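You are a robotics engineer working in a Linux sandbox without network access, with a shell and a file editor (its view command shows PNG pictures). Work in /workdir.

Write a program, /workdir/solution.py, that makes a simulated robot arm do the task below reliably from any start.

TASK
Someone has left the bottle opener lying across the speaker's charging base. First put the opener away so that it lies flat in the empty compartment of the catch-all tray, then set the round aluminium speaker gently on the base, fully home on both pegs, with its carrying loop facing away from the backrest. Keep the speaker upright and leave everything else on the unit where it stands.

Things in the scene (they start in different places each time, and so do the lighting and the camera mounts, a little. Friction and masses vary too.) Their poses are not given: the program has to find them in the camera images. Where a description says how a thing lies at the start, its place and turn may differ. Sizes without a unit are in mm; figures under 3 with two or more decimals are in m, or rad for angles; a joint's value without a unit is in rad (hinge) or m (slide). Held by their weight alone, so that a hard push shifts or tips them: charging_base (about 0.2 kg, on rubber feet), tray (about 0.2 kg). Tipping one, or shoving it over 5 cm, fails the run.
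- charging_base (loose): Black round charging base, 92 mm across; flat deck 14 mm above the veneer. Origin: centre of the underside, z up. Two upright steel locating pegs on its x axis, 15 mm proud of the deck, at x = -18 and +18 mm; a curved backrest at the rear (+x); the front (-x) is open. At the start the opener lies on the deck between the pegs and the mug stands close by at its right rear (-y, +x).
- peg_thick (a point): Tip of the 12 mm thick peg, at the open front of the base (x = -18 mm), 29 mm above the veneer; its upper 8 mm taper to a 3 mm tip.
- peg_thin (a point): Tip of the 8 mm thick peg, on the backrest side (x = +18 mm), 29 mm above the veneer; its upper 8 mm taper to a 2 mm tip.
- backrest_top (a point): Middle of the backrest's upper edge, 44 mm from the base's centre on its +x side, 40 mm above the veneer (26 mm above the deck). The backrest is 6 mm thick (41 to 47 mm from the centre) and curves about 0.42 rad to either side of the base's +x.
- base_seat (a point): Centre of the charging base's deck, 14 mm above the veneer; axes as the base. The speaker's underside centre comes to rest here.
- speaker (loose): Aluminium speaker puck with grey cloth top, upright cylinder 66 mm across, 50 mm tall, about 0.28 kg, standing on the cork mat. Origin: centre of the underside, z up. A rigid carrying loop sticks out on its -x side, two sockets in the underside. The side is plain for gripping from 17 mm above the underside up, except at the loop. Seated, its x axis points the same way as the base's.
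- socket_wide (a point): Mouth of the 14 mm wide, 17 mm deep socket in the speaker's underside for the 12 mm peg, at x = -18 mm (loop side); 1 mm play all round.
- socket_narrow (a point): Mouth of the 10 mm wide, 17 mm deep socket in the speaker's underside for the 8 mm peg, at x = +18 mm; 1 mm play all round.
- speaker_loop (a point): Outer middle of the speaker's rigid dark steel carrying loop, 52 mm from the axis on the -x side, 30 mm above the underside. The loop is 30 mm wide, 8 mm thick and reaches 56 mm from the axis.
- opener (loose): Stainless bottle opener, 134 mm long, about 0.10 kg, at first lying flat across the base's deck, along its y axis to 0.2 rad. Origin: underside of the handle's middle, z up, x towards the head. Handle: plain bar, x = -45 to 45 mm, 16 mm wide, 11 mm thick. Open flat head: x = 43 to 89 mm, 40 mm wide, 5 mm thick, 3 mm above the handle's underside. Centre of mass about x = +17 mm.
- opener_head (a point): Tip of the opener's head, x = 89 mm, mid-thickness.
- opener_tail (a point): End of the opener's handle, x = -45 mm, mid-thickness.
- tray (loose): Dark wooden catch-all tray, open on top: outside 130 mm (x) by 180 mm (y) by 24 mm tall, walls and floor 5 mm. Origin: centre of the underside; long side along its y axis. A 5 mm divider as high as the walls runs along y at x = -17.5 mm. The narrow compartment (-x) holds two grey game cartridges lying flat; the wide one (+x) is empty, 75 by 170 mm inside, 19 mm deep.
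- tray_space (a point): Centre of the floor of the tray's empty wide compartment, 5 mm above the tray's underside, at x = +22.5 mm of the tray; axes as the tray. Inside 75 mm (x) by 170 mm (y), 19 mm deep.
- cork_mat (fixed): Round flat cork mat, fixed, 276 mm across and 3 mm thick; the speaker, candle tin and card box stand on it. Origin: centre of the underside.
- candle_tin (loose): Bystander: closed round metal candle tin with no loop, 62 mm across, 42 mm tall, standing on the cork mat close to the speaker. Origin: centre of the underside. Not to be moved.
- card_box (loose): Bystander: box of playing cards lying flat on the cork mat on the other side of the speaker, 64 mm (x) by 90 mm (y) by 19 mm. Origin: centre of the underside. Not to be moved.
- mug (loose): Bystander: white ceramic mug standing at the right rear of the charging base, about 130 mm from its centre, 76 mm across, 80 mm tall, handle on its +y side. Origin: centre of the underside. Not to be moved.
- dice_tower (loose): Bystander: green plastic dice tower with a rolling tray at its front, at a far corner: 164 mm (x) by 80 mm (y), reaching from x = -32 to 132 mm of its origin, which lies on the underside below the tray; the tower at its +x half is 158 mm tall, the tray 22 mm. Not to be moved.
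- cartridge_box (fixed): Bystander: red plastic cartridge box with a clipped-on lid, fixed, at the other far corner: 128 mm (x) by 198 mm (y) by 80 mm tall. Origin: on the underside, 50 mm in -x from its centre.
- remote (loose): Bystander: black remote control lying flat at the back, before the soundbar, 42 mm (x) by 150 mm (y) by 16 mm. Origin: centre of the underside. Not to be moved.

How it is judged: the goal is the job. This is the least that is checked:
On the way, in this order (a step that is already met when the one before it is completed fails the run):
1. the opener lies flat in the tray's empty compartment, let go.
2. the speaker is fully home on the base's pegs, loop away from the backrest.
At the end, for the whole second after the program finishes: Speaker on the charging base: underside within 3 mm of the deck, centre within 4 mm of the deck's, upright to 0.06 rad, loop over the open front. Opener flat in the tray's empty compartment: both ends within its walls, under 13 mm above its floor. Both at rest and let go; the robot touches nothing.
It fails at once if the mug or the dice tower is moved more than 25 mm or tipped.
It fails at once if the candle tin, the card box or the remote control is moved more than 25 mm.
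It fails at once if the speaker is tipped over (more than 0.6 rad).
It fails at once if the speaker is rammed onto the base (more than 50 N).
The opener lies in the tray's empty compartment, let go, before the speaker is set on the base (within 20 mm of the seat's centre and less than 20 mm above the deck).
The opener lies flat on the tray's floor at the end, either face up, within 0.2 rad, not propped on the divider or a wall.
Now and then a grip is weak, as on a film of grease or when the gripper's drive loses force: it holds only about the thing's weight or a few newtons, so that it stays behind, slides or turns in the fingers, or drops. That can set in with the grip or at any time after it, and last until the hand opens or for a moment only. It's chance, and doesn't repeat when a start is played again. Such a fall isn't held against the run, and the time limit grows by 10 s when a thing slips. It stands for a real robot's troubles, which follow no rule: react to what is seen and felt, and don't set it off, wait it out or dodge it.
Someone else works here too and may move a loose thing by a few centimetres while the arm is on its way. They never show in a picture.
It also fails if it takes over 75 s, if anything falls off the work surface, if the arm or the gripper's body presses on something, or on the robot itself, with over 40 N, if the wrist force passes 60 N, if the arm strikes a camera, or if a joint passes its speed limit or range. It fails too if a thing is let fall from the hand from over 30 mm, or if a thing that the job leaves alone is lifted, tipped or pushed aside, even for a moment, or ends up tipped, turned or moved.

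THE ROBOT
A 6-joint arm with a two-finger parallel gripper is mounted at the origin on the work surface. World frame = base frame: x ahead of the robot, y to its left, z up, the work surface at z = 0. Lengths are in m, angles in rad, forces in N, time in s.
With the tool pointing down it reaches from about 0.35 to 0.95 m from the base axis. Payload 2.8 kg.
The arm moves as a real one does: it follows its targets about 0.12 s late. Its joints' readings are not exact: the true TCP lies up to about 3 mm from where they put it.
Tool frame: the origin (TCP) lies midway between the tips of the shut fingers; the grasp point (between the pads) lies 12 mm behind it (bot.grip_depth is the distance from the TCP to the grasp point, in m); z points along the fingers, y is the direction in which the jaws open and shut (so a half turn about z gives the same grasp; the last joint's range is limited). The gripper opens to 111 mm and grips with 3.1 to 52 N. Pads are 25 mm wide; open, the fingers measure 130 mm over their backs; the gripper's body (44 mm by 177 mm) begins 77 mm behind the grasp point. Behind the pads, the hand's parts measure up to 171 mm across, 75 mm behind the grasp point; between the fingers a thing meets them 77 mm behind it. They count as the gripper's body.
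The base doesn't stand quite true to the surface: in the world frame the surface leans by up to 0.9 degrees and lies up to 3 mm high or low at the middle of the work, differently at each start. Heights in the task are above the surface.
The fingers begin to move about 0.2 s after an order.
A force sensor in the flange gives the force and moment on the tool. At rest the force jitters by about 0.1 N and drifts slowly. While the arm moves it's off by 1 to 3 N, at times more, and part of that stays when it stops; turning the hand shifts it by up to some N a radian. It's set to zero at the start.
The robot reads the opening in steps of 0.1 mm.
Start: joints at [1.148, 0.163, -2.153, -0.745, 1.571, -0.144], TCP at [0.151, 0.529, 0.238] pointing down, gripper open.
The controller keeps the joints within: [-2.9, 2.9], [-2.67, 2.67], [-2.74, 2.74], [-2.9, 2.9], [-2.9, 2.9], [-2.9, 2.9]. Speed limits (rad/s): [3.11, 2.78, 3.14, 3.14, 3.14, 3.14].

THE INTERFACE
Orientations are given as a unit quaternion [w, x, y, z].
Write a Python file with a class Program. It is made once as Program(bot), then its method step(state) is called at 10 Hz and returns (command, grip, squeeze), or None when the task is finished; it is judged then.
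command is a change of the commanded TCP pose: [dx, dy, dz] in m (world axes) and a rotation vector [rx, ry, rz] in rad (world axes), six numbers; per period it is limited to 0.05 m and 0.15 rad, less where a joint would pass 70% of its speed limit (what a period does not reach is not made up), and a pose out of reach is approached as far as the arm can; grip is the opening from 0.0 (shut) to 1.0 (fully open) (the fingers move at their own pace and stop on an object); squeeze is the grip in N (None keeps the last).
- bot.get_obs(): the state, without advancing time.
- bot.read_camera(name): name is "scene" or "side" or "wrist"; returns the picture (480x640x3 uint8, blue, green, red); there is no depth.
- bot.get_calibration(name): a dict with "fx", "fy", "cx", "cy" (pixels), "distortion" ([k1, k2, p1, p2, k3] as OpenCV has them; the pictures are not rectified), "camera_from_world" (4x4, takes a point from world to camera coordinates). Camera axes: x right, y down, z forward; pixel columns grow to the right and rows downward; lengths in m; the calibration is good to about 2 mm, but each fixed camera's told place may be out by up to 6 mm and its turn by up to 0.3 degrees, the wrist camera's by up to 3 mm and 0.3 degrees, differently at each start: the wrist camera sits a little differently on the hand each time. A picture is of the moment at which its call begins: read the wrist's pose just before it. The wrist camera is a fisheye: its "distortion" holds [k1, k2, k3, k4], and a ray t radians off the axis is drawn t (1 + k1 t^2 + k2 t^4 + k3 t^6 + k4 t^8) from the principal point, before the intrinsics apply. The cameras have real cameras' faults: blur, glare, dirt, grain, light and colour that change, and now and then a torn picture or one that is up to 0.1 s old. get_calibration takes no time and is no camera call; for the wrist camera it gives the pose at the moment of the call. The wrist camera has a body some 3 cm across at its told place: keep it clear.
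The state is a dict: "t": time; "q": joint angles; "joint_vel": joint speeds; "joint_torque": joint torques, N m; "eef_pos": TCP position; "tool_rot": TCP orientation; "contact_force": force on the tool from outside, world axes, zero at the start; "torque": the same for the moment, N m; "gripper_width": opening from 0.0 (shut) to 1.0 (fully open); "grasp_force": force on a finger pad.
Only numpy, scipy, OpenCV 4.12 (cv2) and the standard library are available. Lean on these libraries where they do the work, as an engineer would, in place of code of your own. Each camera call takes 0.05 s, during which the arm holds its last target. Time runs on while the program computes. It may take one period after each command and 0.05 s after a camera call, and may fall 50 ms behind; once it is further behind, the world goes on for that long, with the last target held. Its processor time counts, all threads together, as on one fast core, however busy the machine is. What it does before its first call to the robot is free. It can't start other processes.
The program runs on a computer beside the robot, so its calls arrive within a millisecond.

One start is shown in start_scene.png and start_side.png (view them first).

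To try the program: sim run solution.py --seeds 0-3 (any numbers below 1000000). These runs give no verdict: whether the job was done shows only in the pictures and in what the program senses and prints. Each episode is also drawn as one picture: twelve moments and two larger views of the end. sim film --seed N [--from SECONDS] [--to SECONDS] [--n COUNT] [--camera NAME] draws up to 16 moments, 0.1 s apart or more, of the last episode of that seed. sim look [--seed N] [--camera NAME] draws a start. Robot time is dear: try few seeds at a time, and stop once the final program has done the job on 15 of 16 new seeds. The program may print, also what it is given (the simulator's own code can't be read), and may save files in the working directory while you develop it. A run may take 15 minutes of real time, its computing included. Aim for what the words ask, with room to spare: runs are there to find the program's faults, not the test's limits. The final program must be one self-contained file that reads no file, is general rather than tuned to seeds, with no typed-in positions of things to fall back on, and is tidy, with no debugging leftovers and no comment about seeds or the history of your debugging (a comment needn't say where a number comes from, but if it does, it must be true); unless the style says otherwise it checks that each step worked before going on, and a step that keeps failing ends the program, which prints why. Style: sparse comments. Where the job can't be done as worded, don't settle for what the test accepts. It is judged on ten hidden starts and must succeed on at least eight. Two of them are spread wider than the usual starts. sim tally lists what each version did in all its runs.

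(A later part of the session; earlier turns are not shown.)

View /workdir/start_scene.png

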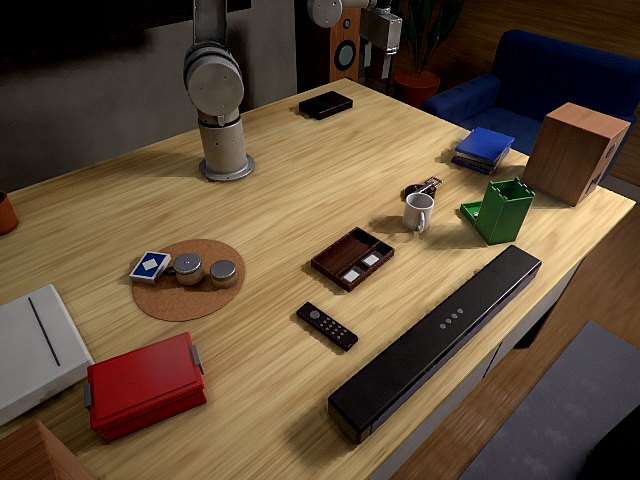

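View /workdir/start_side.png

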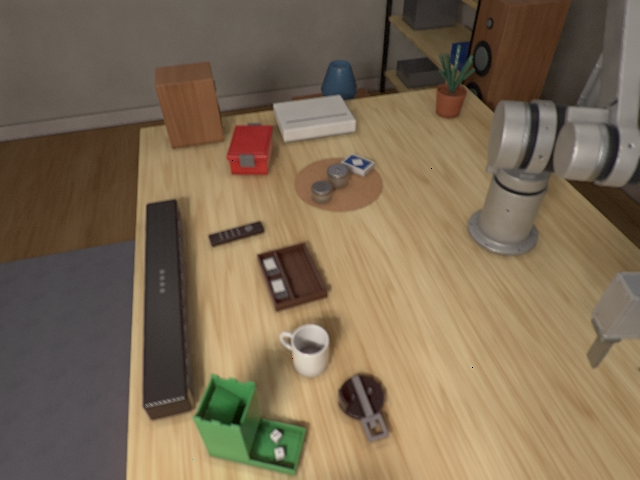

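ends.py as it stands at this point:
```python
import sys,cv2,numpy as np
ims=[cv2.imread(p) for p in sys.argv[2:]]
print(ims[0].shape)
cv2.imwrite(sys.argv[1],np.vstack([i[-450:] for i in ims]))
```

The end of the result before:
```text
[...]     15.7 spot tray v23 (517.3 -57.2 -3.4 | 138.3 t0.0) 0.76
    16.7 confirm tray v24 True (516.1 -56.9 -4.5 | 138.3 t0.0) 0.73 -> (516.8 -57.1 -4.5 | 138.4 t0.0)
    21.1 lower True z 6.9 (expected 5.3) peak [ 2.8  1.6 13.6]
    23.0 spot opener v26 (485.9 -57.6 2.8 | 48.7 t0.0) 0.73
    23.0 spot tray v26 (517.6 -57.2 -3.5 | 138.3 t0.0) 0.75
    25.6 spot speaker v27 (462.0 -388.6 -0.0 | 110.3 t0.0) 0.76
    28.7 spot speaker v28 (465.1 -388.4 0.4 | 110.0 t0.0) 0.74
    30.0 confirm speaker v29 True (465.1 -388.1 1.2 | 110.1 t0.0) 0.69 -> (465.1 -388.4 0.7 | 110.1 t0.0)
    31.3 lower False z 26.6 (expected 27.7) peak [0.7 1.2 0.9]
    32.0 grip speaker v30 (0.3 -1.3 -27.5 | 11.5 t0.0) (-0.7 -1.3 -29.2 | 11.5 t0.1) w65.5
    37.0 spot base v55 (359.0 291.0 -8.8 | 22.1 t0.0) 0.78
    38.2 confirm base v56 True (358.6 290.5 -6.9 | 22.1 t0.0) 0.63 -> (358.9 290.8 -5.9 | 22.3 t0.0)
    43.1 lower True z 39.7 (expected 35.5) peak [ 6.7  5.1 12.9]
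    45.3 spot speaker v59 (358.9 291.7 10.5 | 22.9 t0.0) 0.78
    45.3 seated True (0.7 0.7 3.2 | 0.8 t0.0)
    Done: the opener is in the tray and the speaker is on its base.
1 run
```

```bash
cd /workdir && md5sum solution.py; sim run solution.py --seeds 500-503 2>&1 | grep -v drawn;  python3 ends.py e1.png $(ls pics/film_*_50[0-3].png)
```

View /workdir/e1.png

```text
dd2a56c5bef61b09ed3752750fd2493a  solution.py
seed 500: ran (40.92 s, 1.22 s of it while the program computed)
  peaks (forces smoothed over 0.04 s; joint_speed as a share of its limit): {'wrist_N': 12.61, 'joint_speed': 0.51}; upsets: ['tray was moved 22 mm at 12.6 s']
  printed:
    Done: the opener is in the tray and the speaker is on its base.
seed 501: ran (46.83 s, 2.02 s of it while the program computed)
  peaks (forces smoothed over 0.04 s; joint_speed as a share of its limit): {'wrist_N': 9.38, 'joint_speed': 0.51}
  printed:
    Done: the opener is in the tray and the speaker is on its base.
seed 502: ran (44.78 s, 2.38 s of it while the program computed)
  peaks (forces smoothed over 0.04 s; joint_speed as a share of its limit): {'wrist_N': 17.89, 'joint_speed': 0.45}; upsets: ['tray was moved 20 mm at 13.6 s']
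  printed:
    Done: the opener is in the tray and the speaker is on its base.
seed 503: ran (45.64 s, 1.64 s of it while the program computed)
  peaks (forces smoothed over 0.04 s; joint_speed as a share of its limit): {'wrist_N': 7.59, 'joint_speed': 0.43}
  printed:
    Done: the opener is in the tray and the speaker is on its base.
4 run
(1125, 1200, 3)
```

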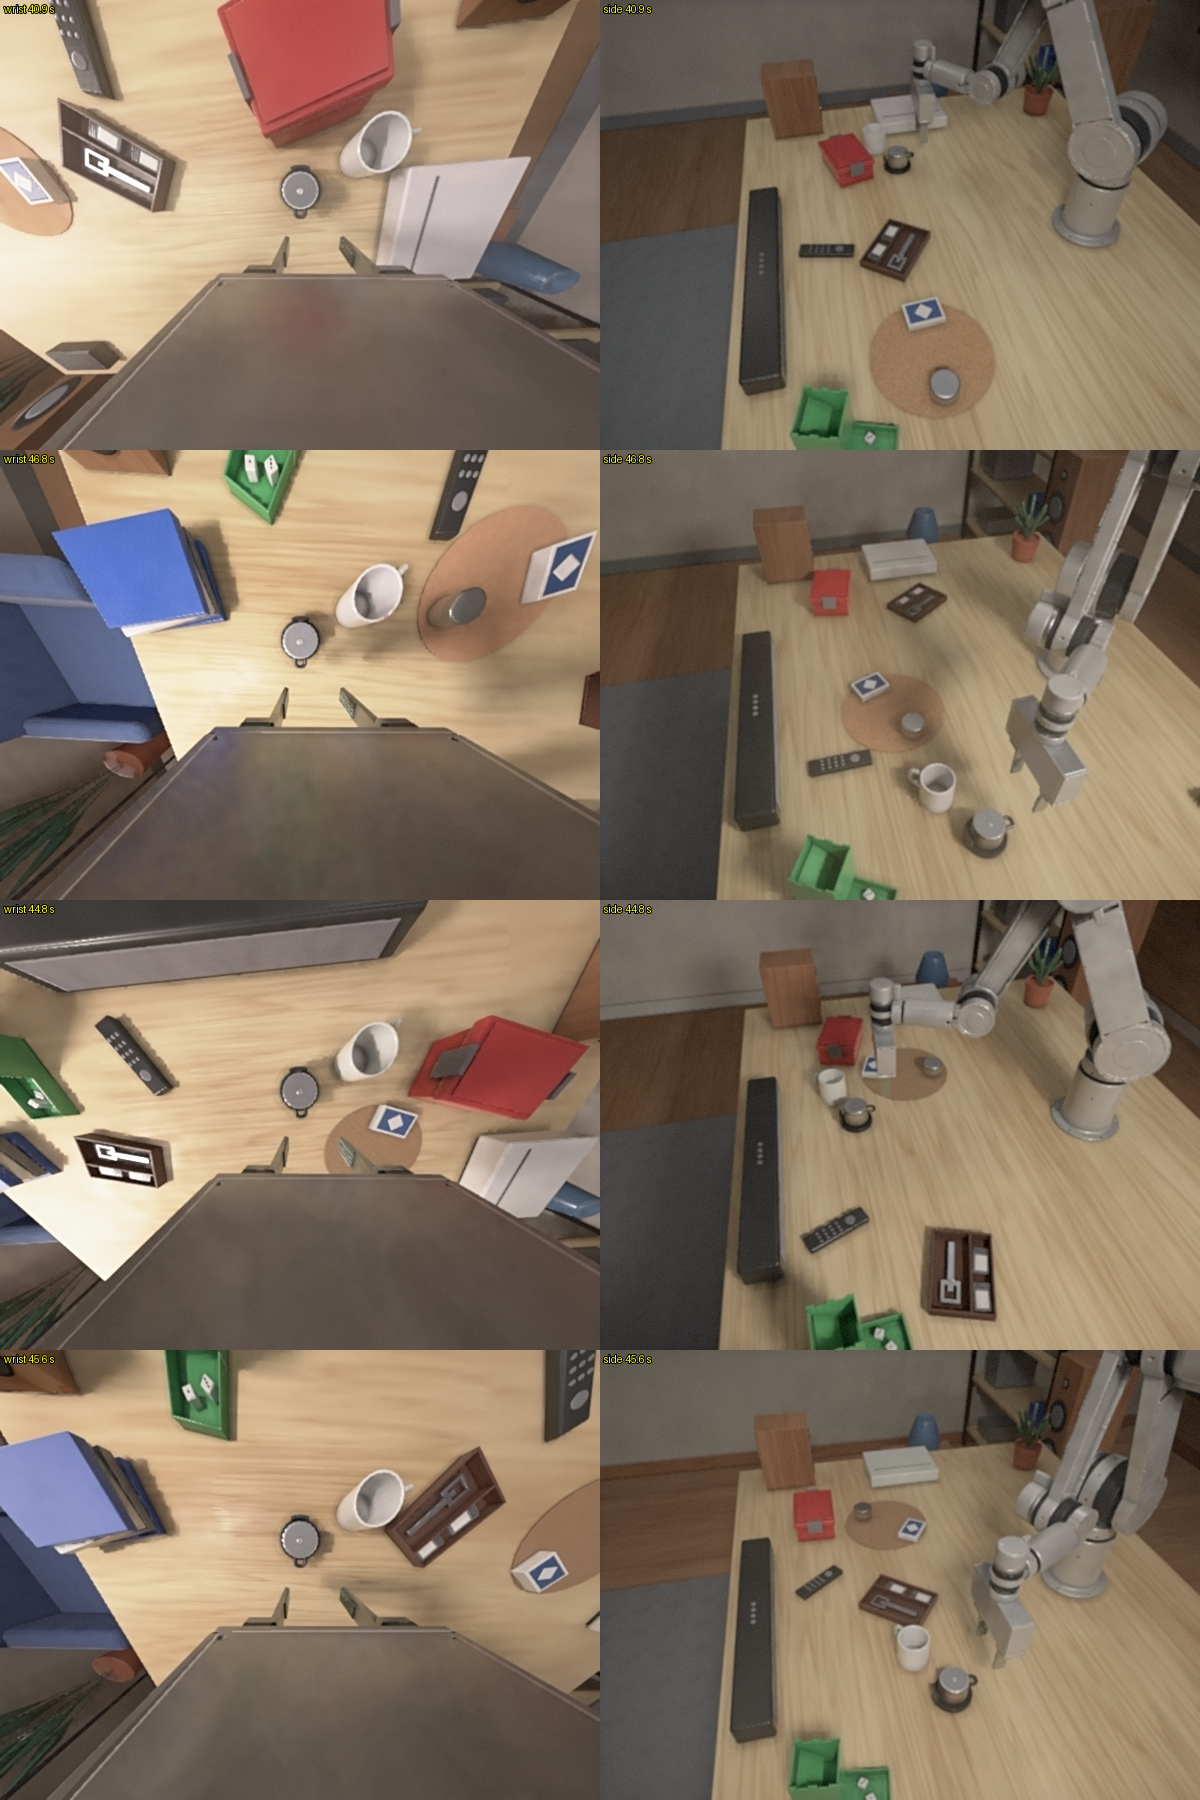

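```bash
cd /workdir && sim run solution.py --seeds 504-507 2>&1 | grep -v drawn;  python3 ends.py e1.png $(ls pics/film_*_50[4-7].png)
```

View /workdir/e1.png

```text
seed 504: ran (48.08 s, 2.88 s of it while the program computed)
  peaks (forces smoothed over 0.04 s; joint_speed as a share of its limit): {'wrist_N': 10.61, 'joint_speed': 0.48}
  printed:
    Done: the opener is in the tray and the speaker is on its base.
seed 505: ran (45.33 s, 2.08 s of it while the program computed)
  peaks (forces smoothed over 0.04 s; joint_speed as a share of its limit): {'wrist_N': 10.03, 'joint_speed': 0.51}
  printed:
    Done: the opener is in the tray and the speaker is on its base.
seed 506: ran (47.57 s, 1.87 s of it while the program computed)
  peaks (forces smoothed over 0.04 s; joint_speed as a share of its limit): {'wrist_N': 13.99, 'joint_speed': 0.51}; upsets: ['tray was moved 34 mm at 13.3 s']
  printed:
    Done: the opener is in the tray and the speaker is on its base.
seed 507: ran (51.42 s, 2.67 s of it while the program computed)
  peaks (forces smoothed over 0.04 s; joint_speed as a share of its limit): {'wrist_N': 12.29, 'joint_speed': 0.51}
  printed:
    Done: the opener is in the tray and the speaker is on its base.
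4 run
(1125, 1200, 3)
```

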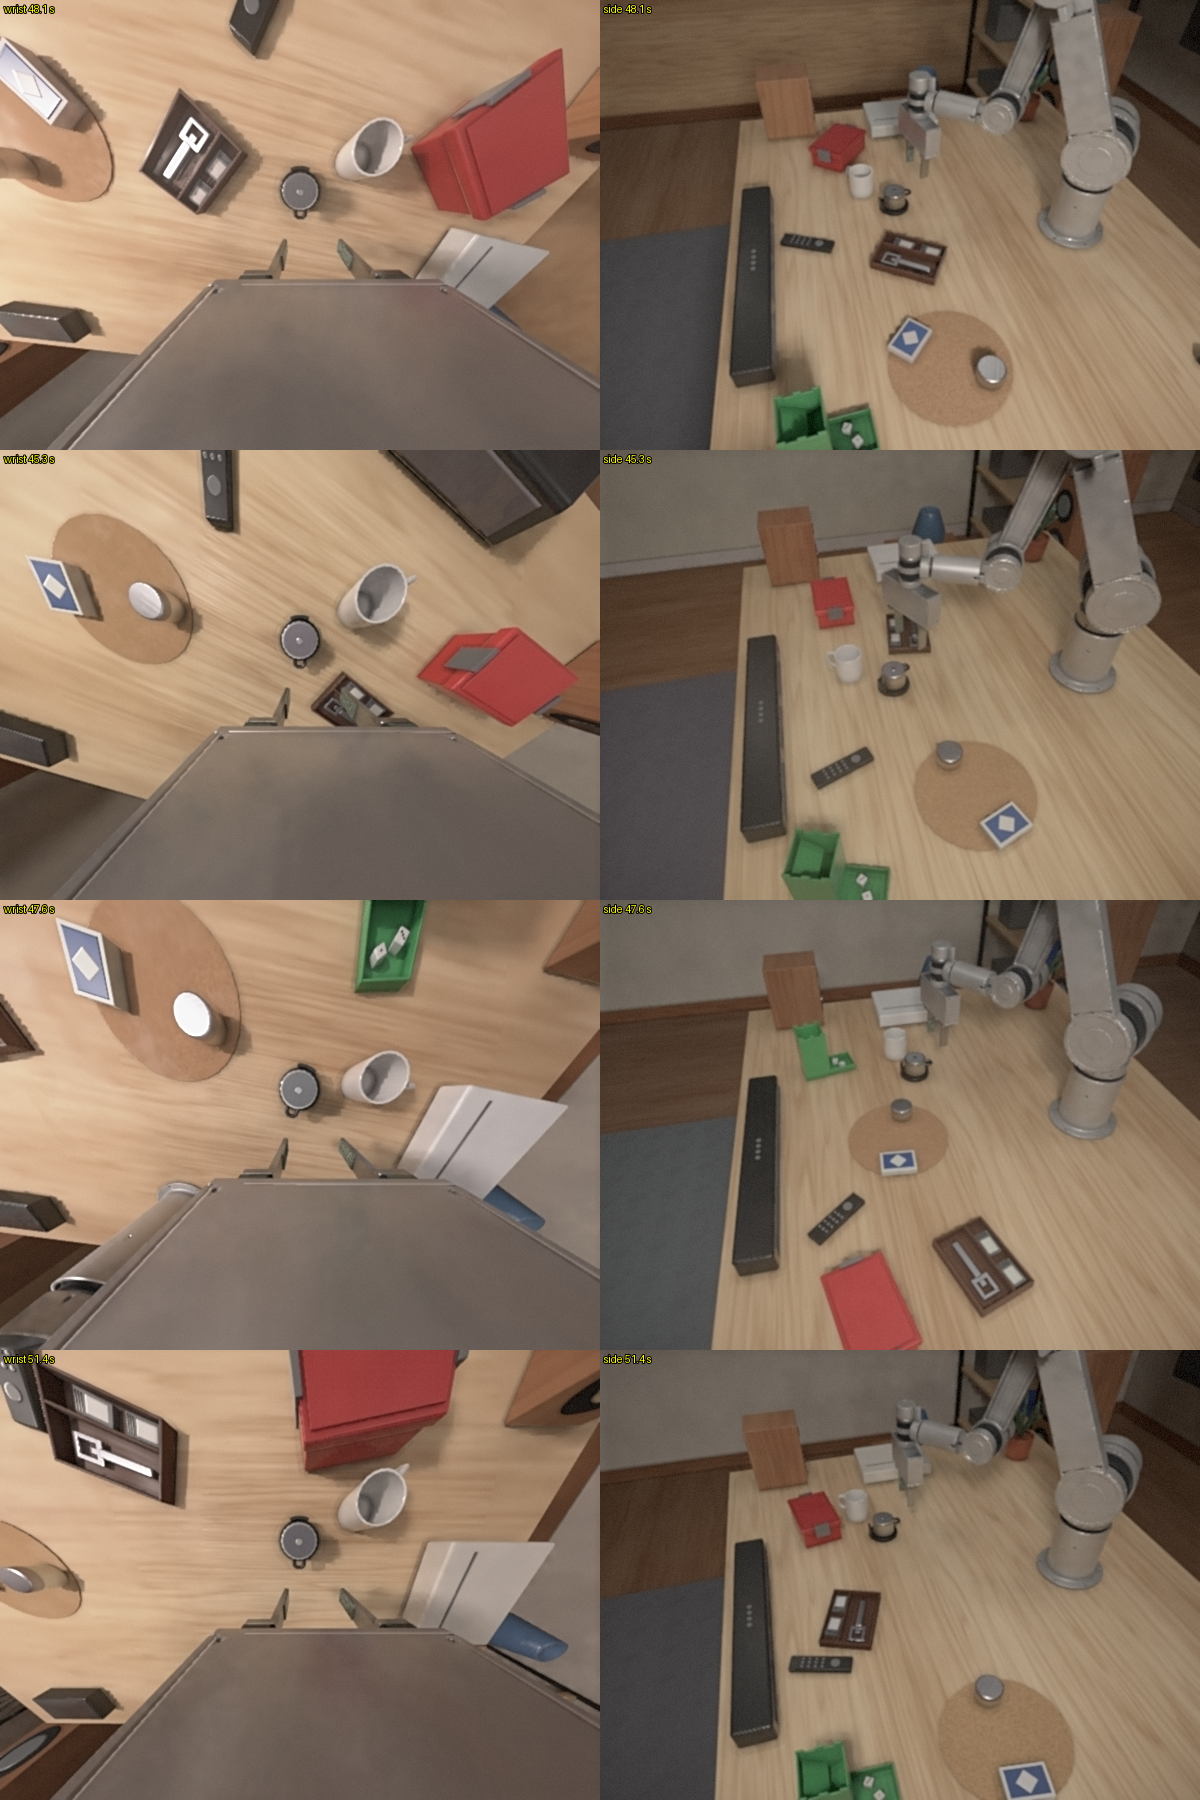

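```bash
cd /workdir && sim run solution.py --seeds 508-511 2>&1 | grep -v drawn;  python3 ends.py e1.png $(ls pics/film_*_5{08,09,10,11}.png)
```

View /workdir/e1.png

```text
seed 508: ran (49.04 s, 2.59 s of it while the program computed)
  peaks (forces smoothed over 0.04 s; joint_speed as a share of its limit): {'wrist_N': 15.55, 'joint_speed': 0.4}; upsets: ['tray was moved 34 mm at 15.4 s']
  printed:
    Done: the opener is in the tray and the speaker is on its base.
seed 509: ran (43.72 s, 2.22 s of it while the program computed)
  peaks (forces smoothed over 0.04 s; joint_speed as a share of its limit): {'wrist_N': 14.96, 'joint_speed': 0.44}
  printed:
    Done: the opener is in the tray and the speaker is on its base.
seed 510: ran (44.09 s, 2.34 s of it while the program computed)
  peaks (forces smoothed over 0.04 s; joint_speed as a share of its limit): {'wrist_N': 16.05, 'joint_speed': 0.51}
  printed:
    Done: the opener is in the tray and the speaker is on its base.
seed 511: ran (45.05 s, 2.1 s of it while the program computed)
  peaks (forces smoothed over 0.04 s; joint_speed as a share of its limit): {'wrist_N': 11.93, 'joint_speed': 0.5}
  printed:
    Done: the opener is in the tray and the speaker is on its base.
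4 run
(1125, 1200, 3)
```

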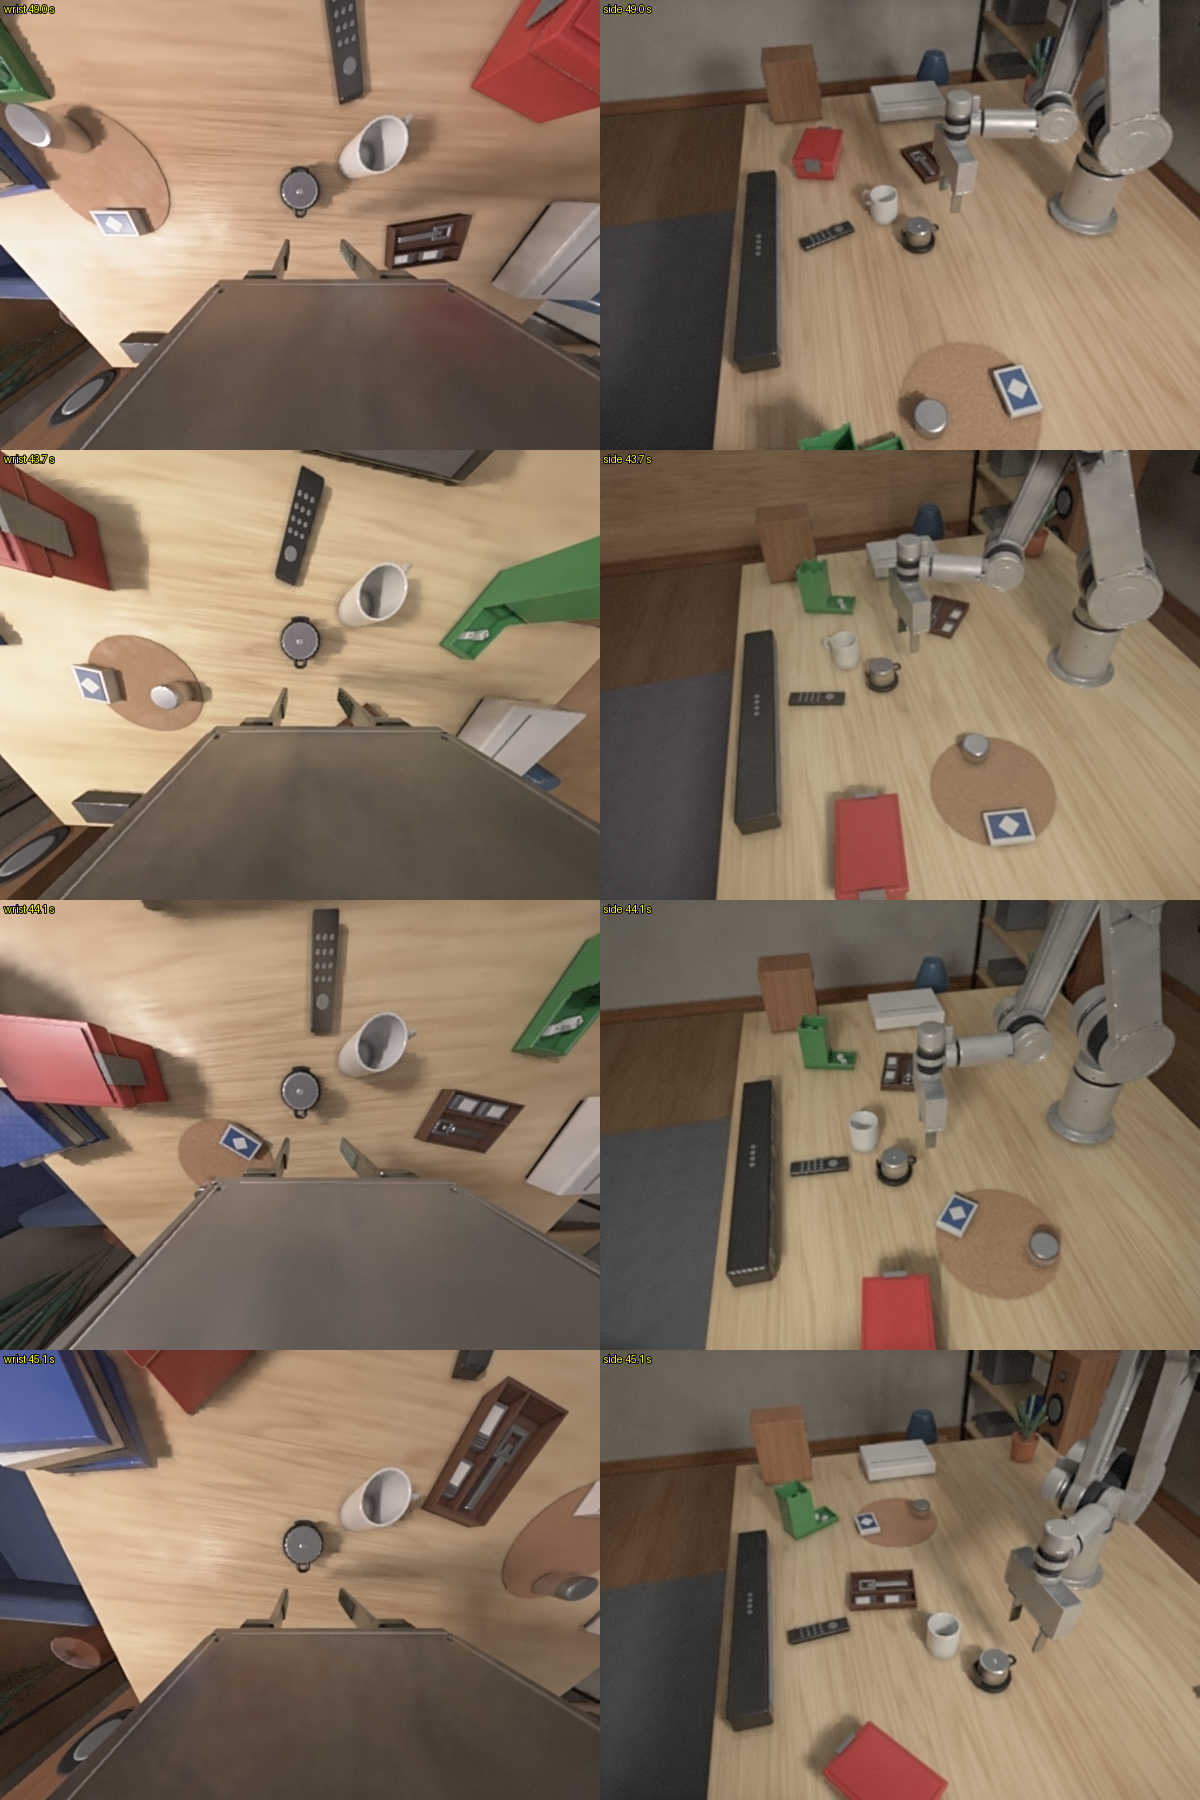

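```bash
cd /workdir && sim film --seed 509 --from 19 --to 26 --n 4 --camera wrist; cp $(ls -t pics/part*509.png | head -1) f.png; sim run solution.py --seeds 512-515 2>&1 | grep -v drawn;  python3 ends.py e1.png $(ls pics/film_*_51[2-5].png)
```

View /workdir/f.png

View /workdir/e1.png

```text
picture: /workdir/pics/part_1_509.png
seed 512: ran (46.71 s, 2.96 s of it while the program computed)
  peaks (forces smoothed over 0.04 s; joint_speed as a share of its limit): {'wrist_N': 6.71, 'joint_speed': 0.46}
  printed:
    Done: the opener is in the tray and the speaker is on its base.
seed 513: ran (43.06 s, 2.16 s of it while the program computed)
  peaks (forces smoothed over 0.04 s; joint_speed as a share of its limit): {'wrist_N': 7.99, 'joint_speed': 0.36}; upsets: ['tray was moved 31 mm at 15.1 s']
  printed:
    Done: the opener is in the tray and the speaker is on its base.
seed 514: ran (48.44 s, 1.79 s of it while the program computed)
  peaks (forces smoothed over 0.04 s; joint_speed as a share of its limit): {'wrist_N': 13.98, 'joint_speed': 0.46}
  printed:
    Done: the opener is in the tray and the speaker is on its base.
seed 515: ran (82.68 s, 2.42 s of it while the program computed)
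  peaks (forces smoothed over 0.04 s; joint_speed as a share of its limit): {'wrist_N': 31.36, 'joint_speed': 0.41}
  printed:
    12.7 s: the opener has slipped
    29.7 s: the opener has slipped
    44.8 s: the opener has slipped
    60.1 s: the opener has slipped
    75.5 s: the opener has slipped
    Giving up: five tries to put the opener away failed.
4 run
(1125, 1200, 3)
```

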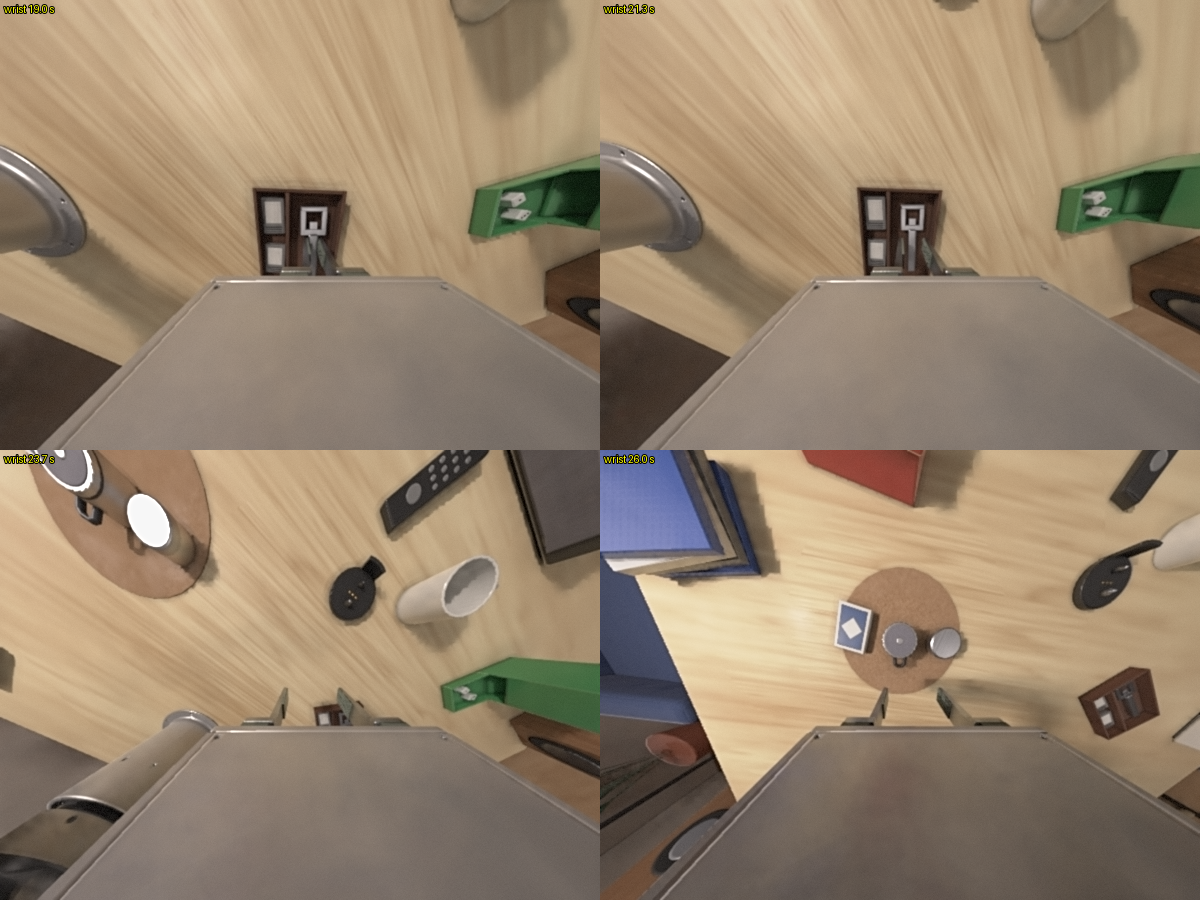

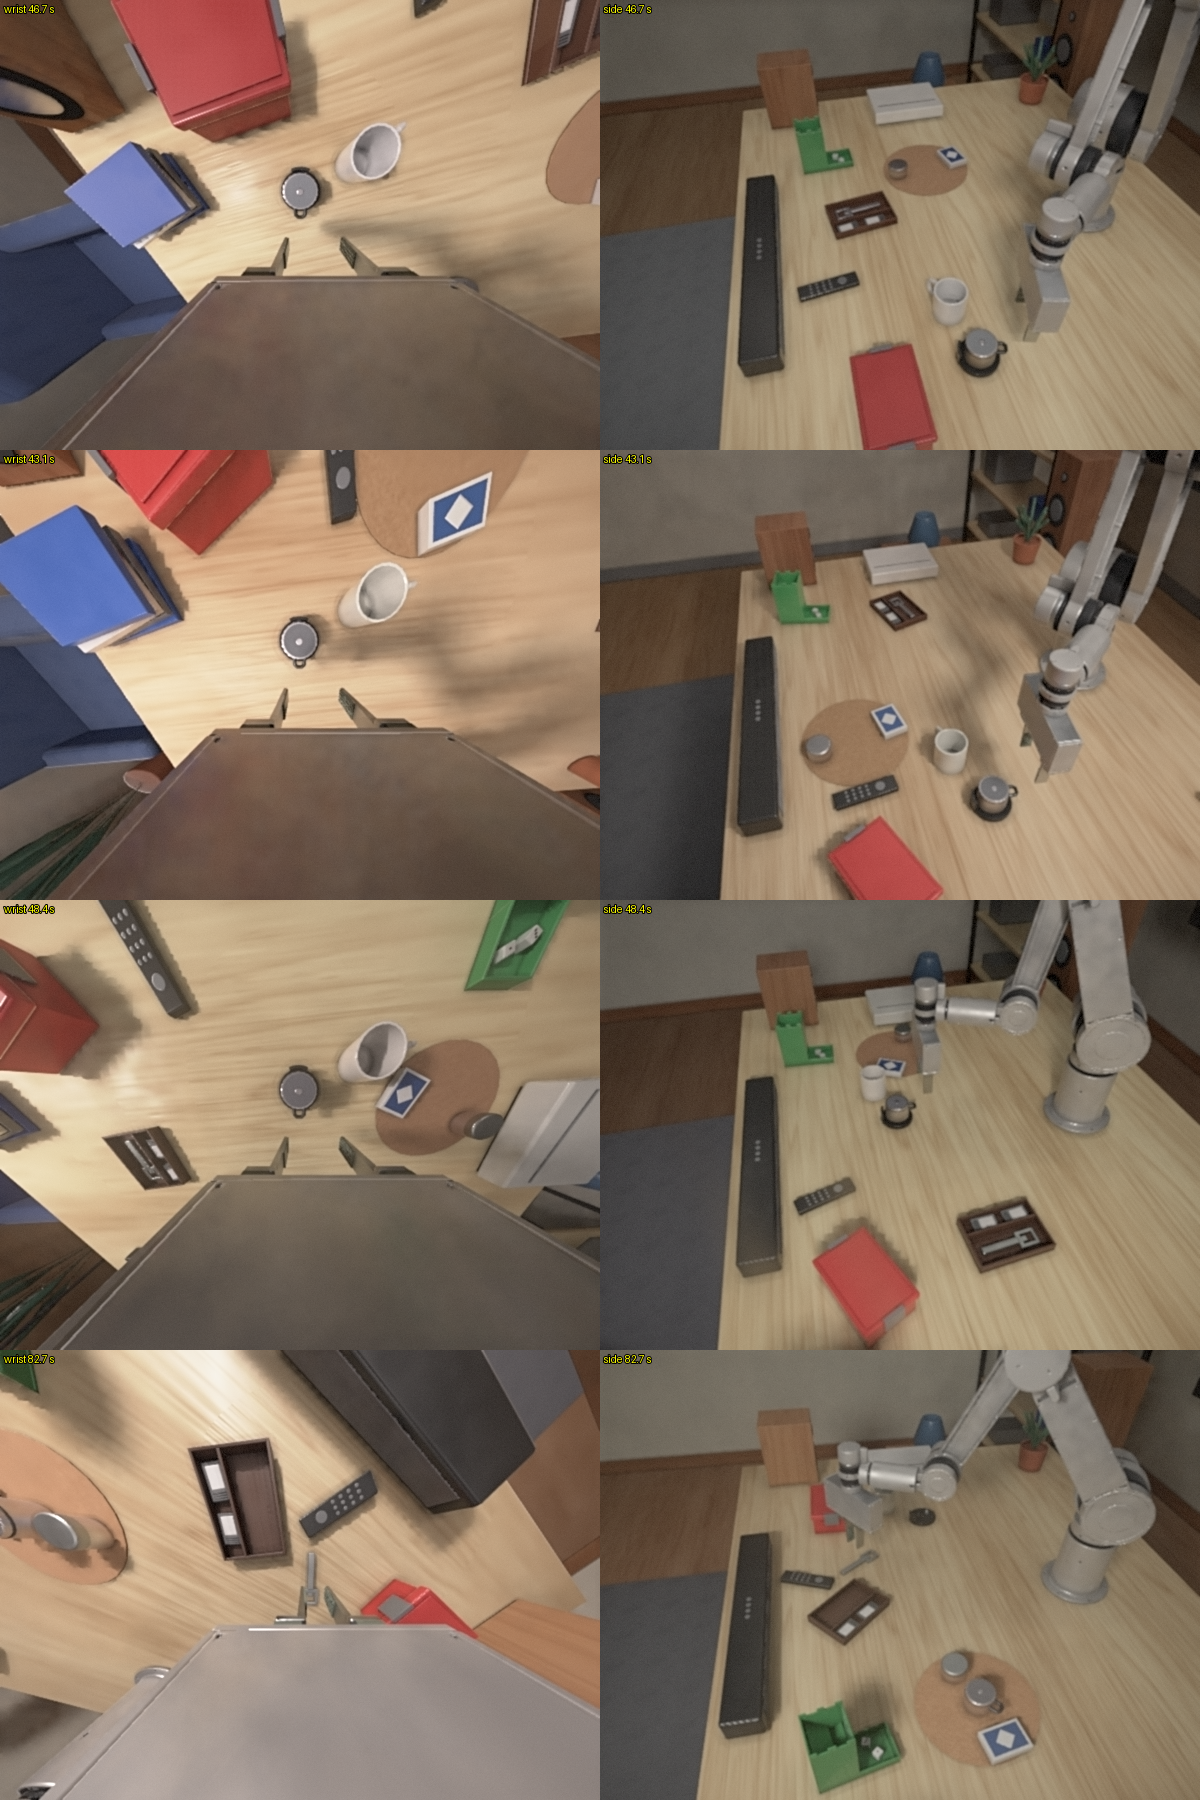

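```bash
cd /workdir && sim film --seed 515 --from 10.5 --to 19 --n 4 --camera wrist; cp $(ls -t pics/part*515.png | head -1) f1.png; sim film --seed 515 --from 26 --to 77 --n 16 --camera wrist; cp $(ls -t pics/part*515.png | head -1) f2.png; for t in 12.6 29.6 44.7 60.0 75.4; do sim film --seed 515 --from $t --to $t --n 1 --camera wrist >/dev/null; cp $(ls -t pics/part*515.png | head -1) g_$t.png; done; python3 - <<'E'
import cv2,numpy as np
o=[]
for t in ('12.6','29.6','44.7','60.0','75.4'):
    im=cv2.imread('g_%s.png'%t); h,w=im.shape[:2]; print(h,w); w=h*4//3
    o.append(cv2.resize(im[int(h*.33):int(h*.68),int(w*.39):int(w*.65)],(380,380),interpolation=cv2.INTER_CUBIC))
cv2.imwrite('f1.png',np.hstack(o))
E
sim tally | tail -30; md5sum solution.py; grep -n -e 'print(' -e 'open(' -e seed solution.py; python3 -m pyflakes solution.py 2>&1 | head
```

View /workdir/f1.png

View /workdir/f2.png

```text
picture: /workdir/pics/part_2_515.png
picture: /workdir/pics/part_3_515.png
450 1200
450 1200
450 1200
450 1200
450 1200
versions 1-11: 35 runs
version 12, dev_drop.py: 3 runs, on seeds 3,5,11; peak wrist force 30 N, highest fall 27 mm, largest shift of a thing to be left alone 0 mm
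version 13, solution.py: 12 runs, on seeds 100-111; peak wrist force 22 N, highest fall 0 mm, largest shift of a thing to be left alone 0 mm
version 14, dev.py: 1 runs, on seeds 111; peak wrist force 6 N, highest fall 0 mm, largest shift of a thing to be left alone 0 mm
version 15, dev.py: 1 runs, on seeds 111; peak wrist force 9 N, highest fall 0 mm, largest shift of a thing to be left alone 0 mm
version 16, solution.py: 12 runs, on seeds 200-211; peak wrist force 42 N, highest fall 0 mm, largest shift of a thing to be left alone 0 mm
version 17, svp.py: 17 runs, on seeds 208,300-315; peak wrist force 1 N, highest fall 0 mm, largest shift of a thing to be left alone 0 mm
version 18, dev.py: 2 runs, on seeds 208,405; peak wrist force 42 N, highest fall 0 mm, largest shift of a thing to be left alone 0 mm
version 19, dev_lost.py: 1 runs, on seeds 208; peak wrist force 27 N, highest fall 0 mm, largest shift of a thing to be left alone 0 mm
version 20, solution.py: 8 runs, on seeds 400-407; peak wrist force 51 N, highest fall 0 mm, largest shift of a thing to be left alone 0 mm
version 21, dev.py: 2 runs, on seeds 211,405; peak wrist force 14 N, highest fall 0 mm, largest shift of a thing to be left alone 0 mm
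version 22, dev.py: 1 runs, on seeds 405; peak wrist force 13 N, highest fall 0 mm, largest shift of a thing to be left alone 0 mm
version 23, solution.py as it stands: 16 runs, on seeds 500-515; peak wrist force 31 N, highest fall 1 mm, largest shift of a thing to be left alone 0 mm
dd2a56c5bef61b09ed3752750fd2493a  solution.py
671:    def open(self, opening):
740:                    print(f"{self.arm.state['t']:.1f} s: {setback}")
745:                print(f"Giving up: five tries to {job} failed.")
747:        print("Done: the opener is in the tray and the speaker is on its base.")
922:        yield from arm.open(load.width + 16 * MM)
946:            yield from arm.open(arm.width + 14 * MM)
1070:        yield from arm.open(84 * MM)
```

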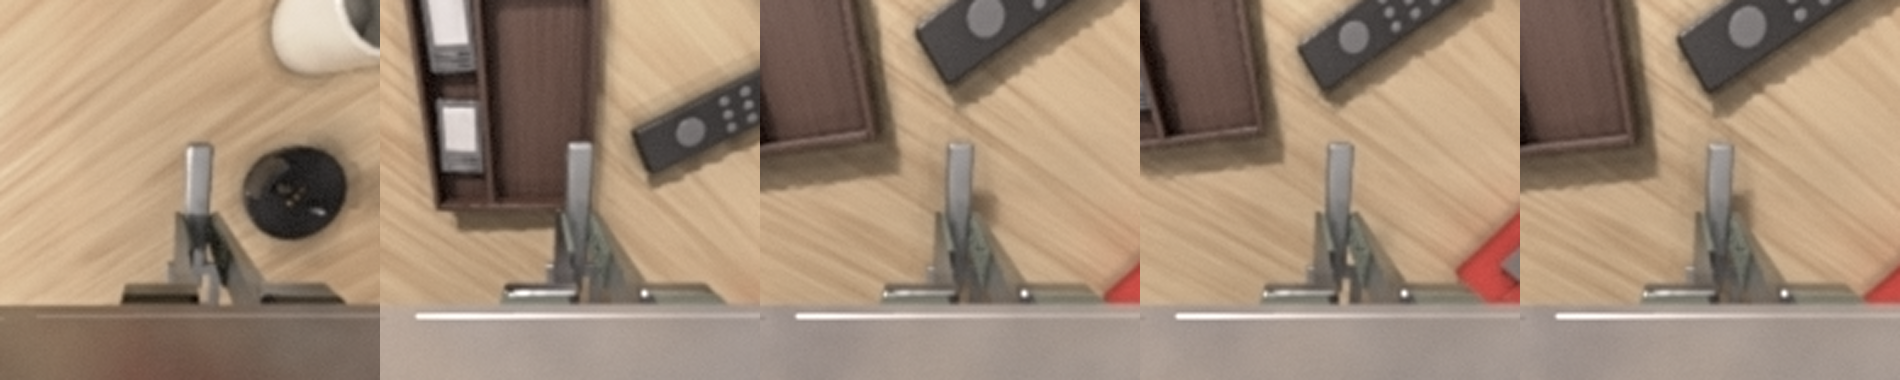

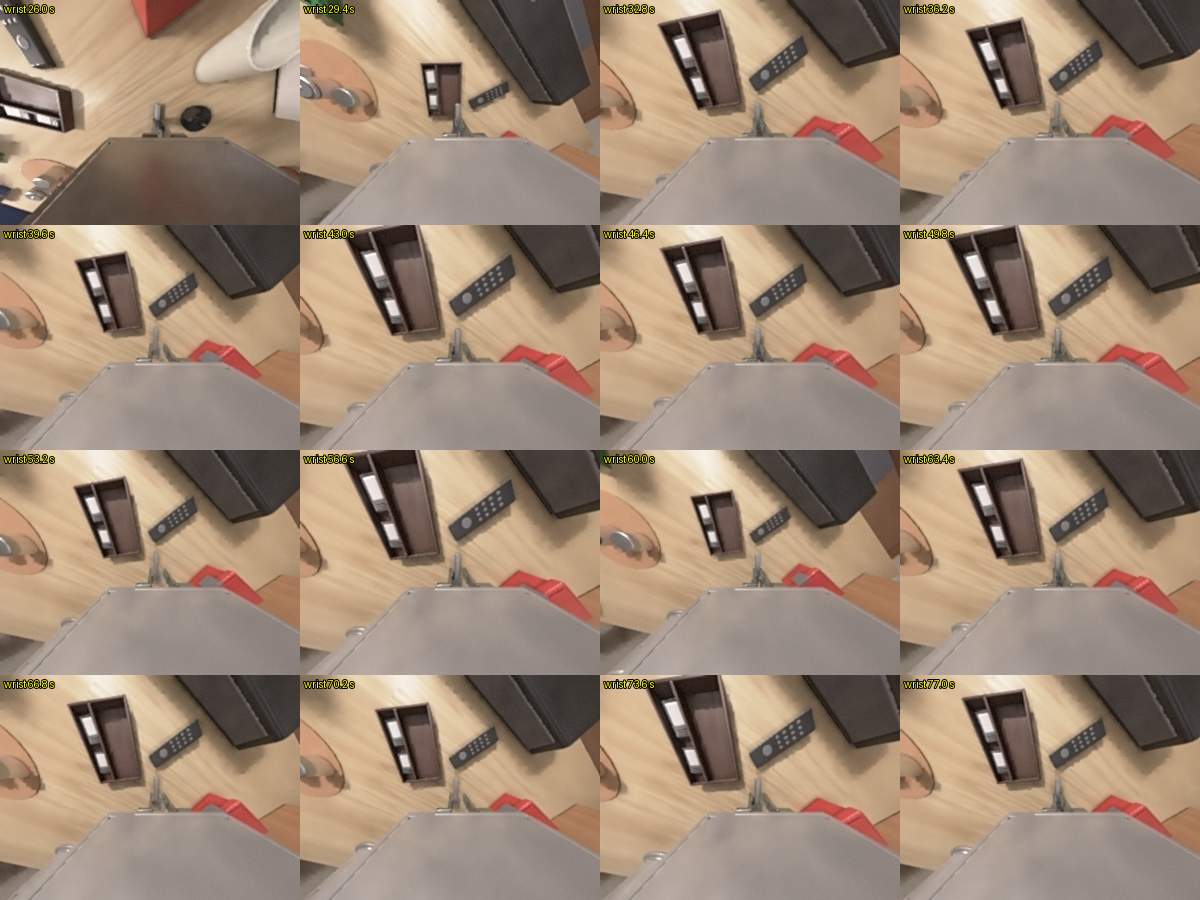

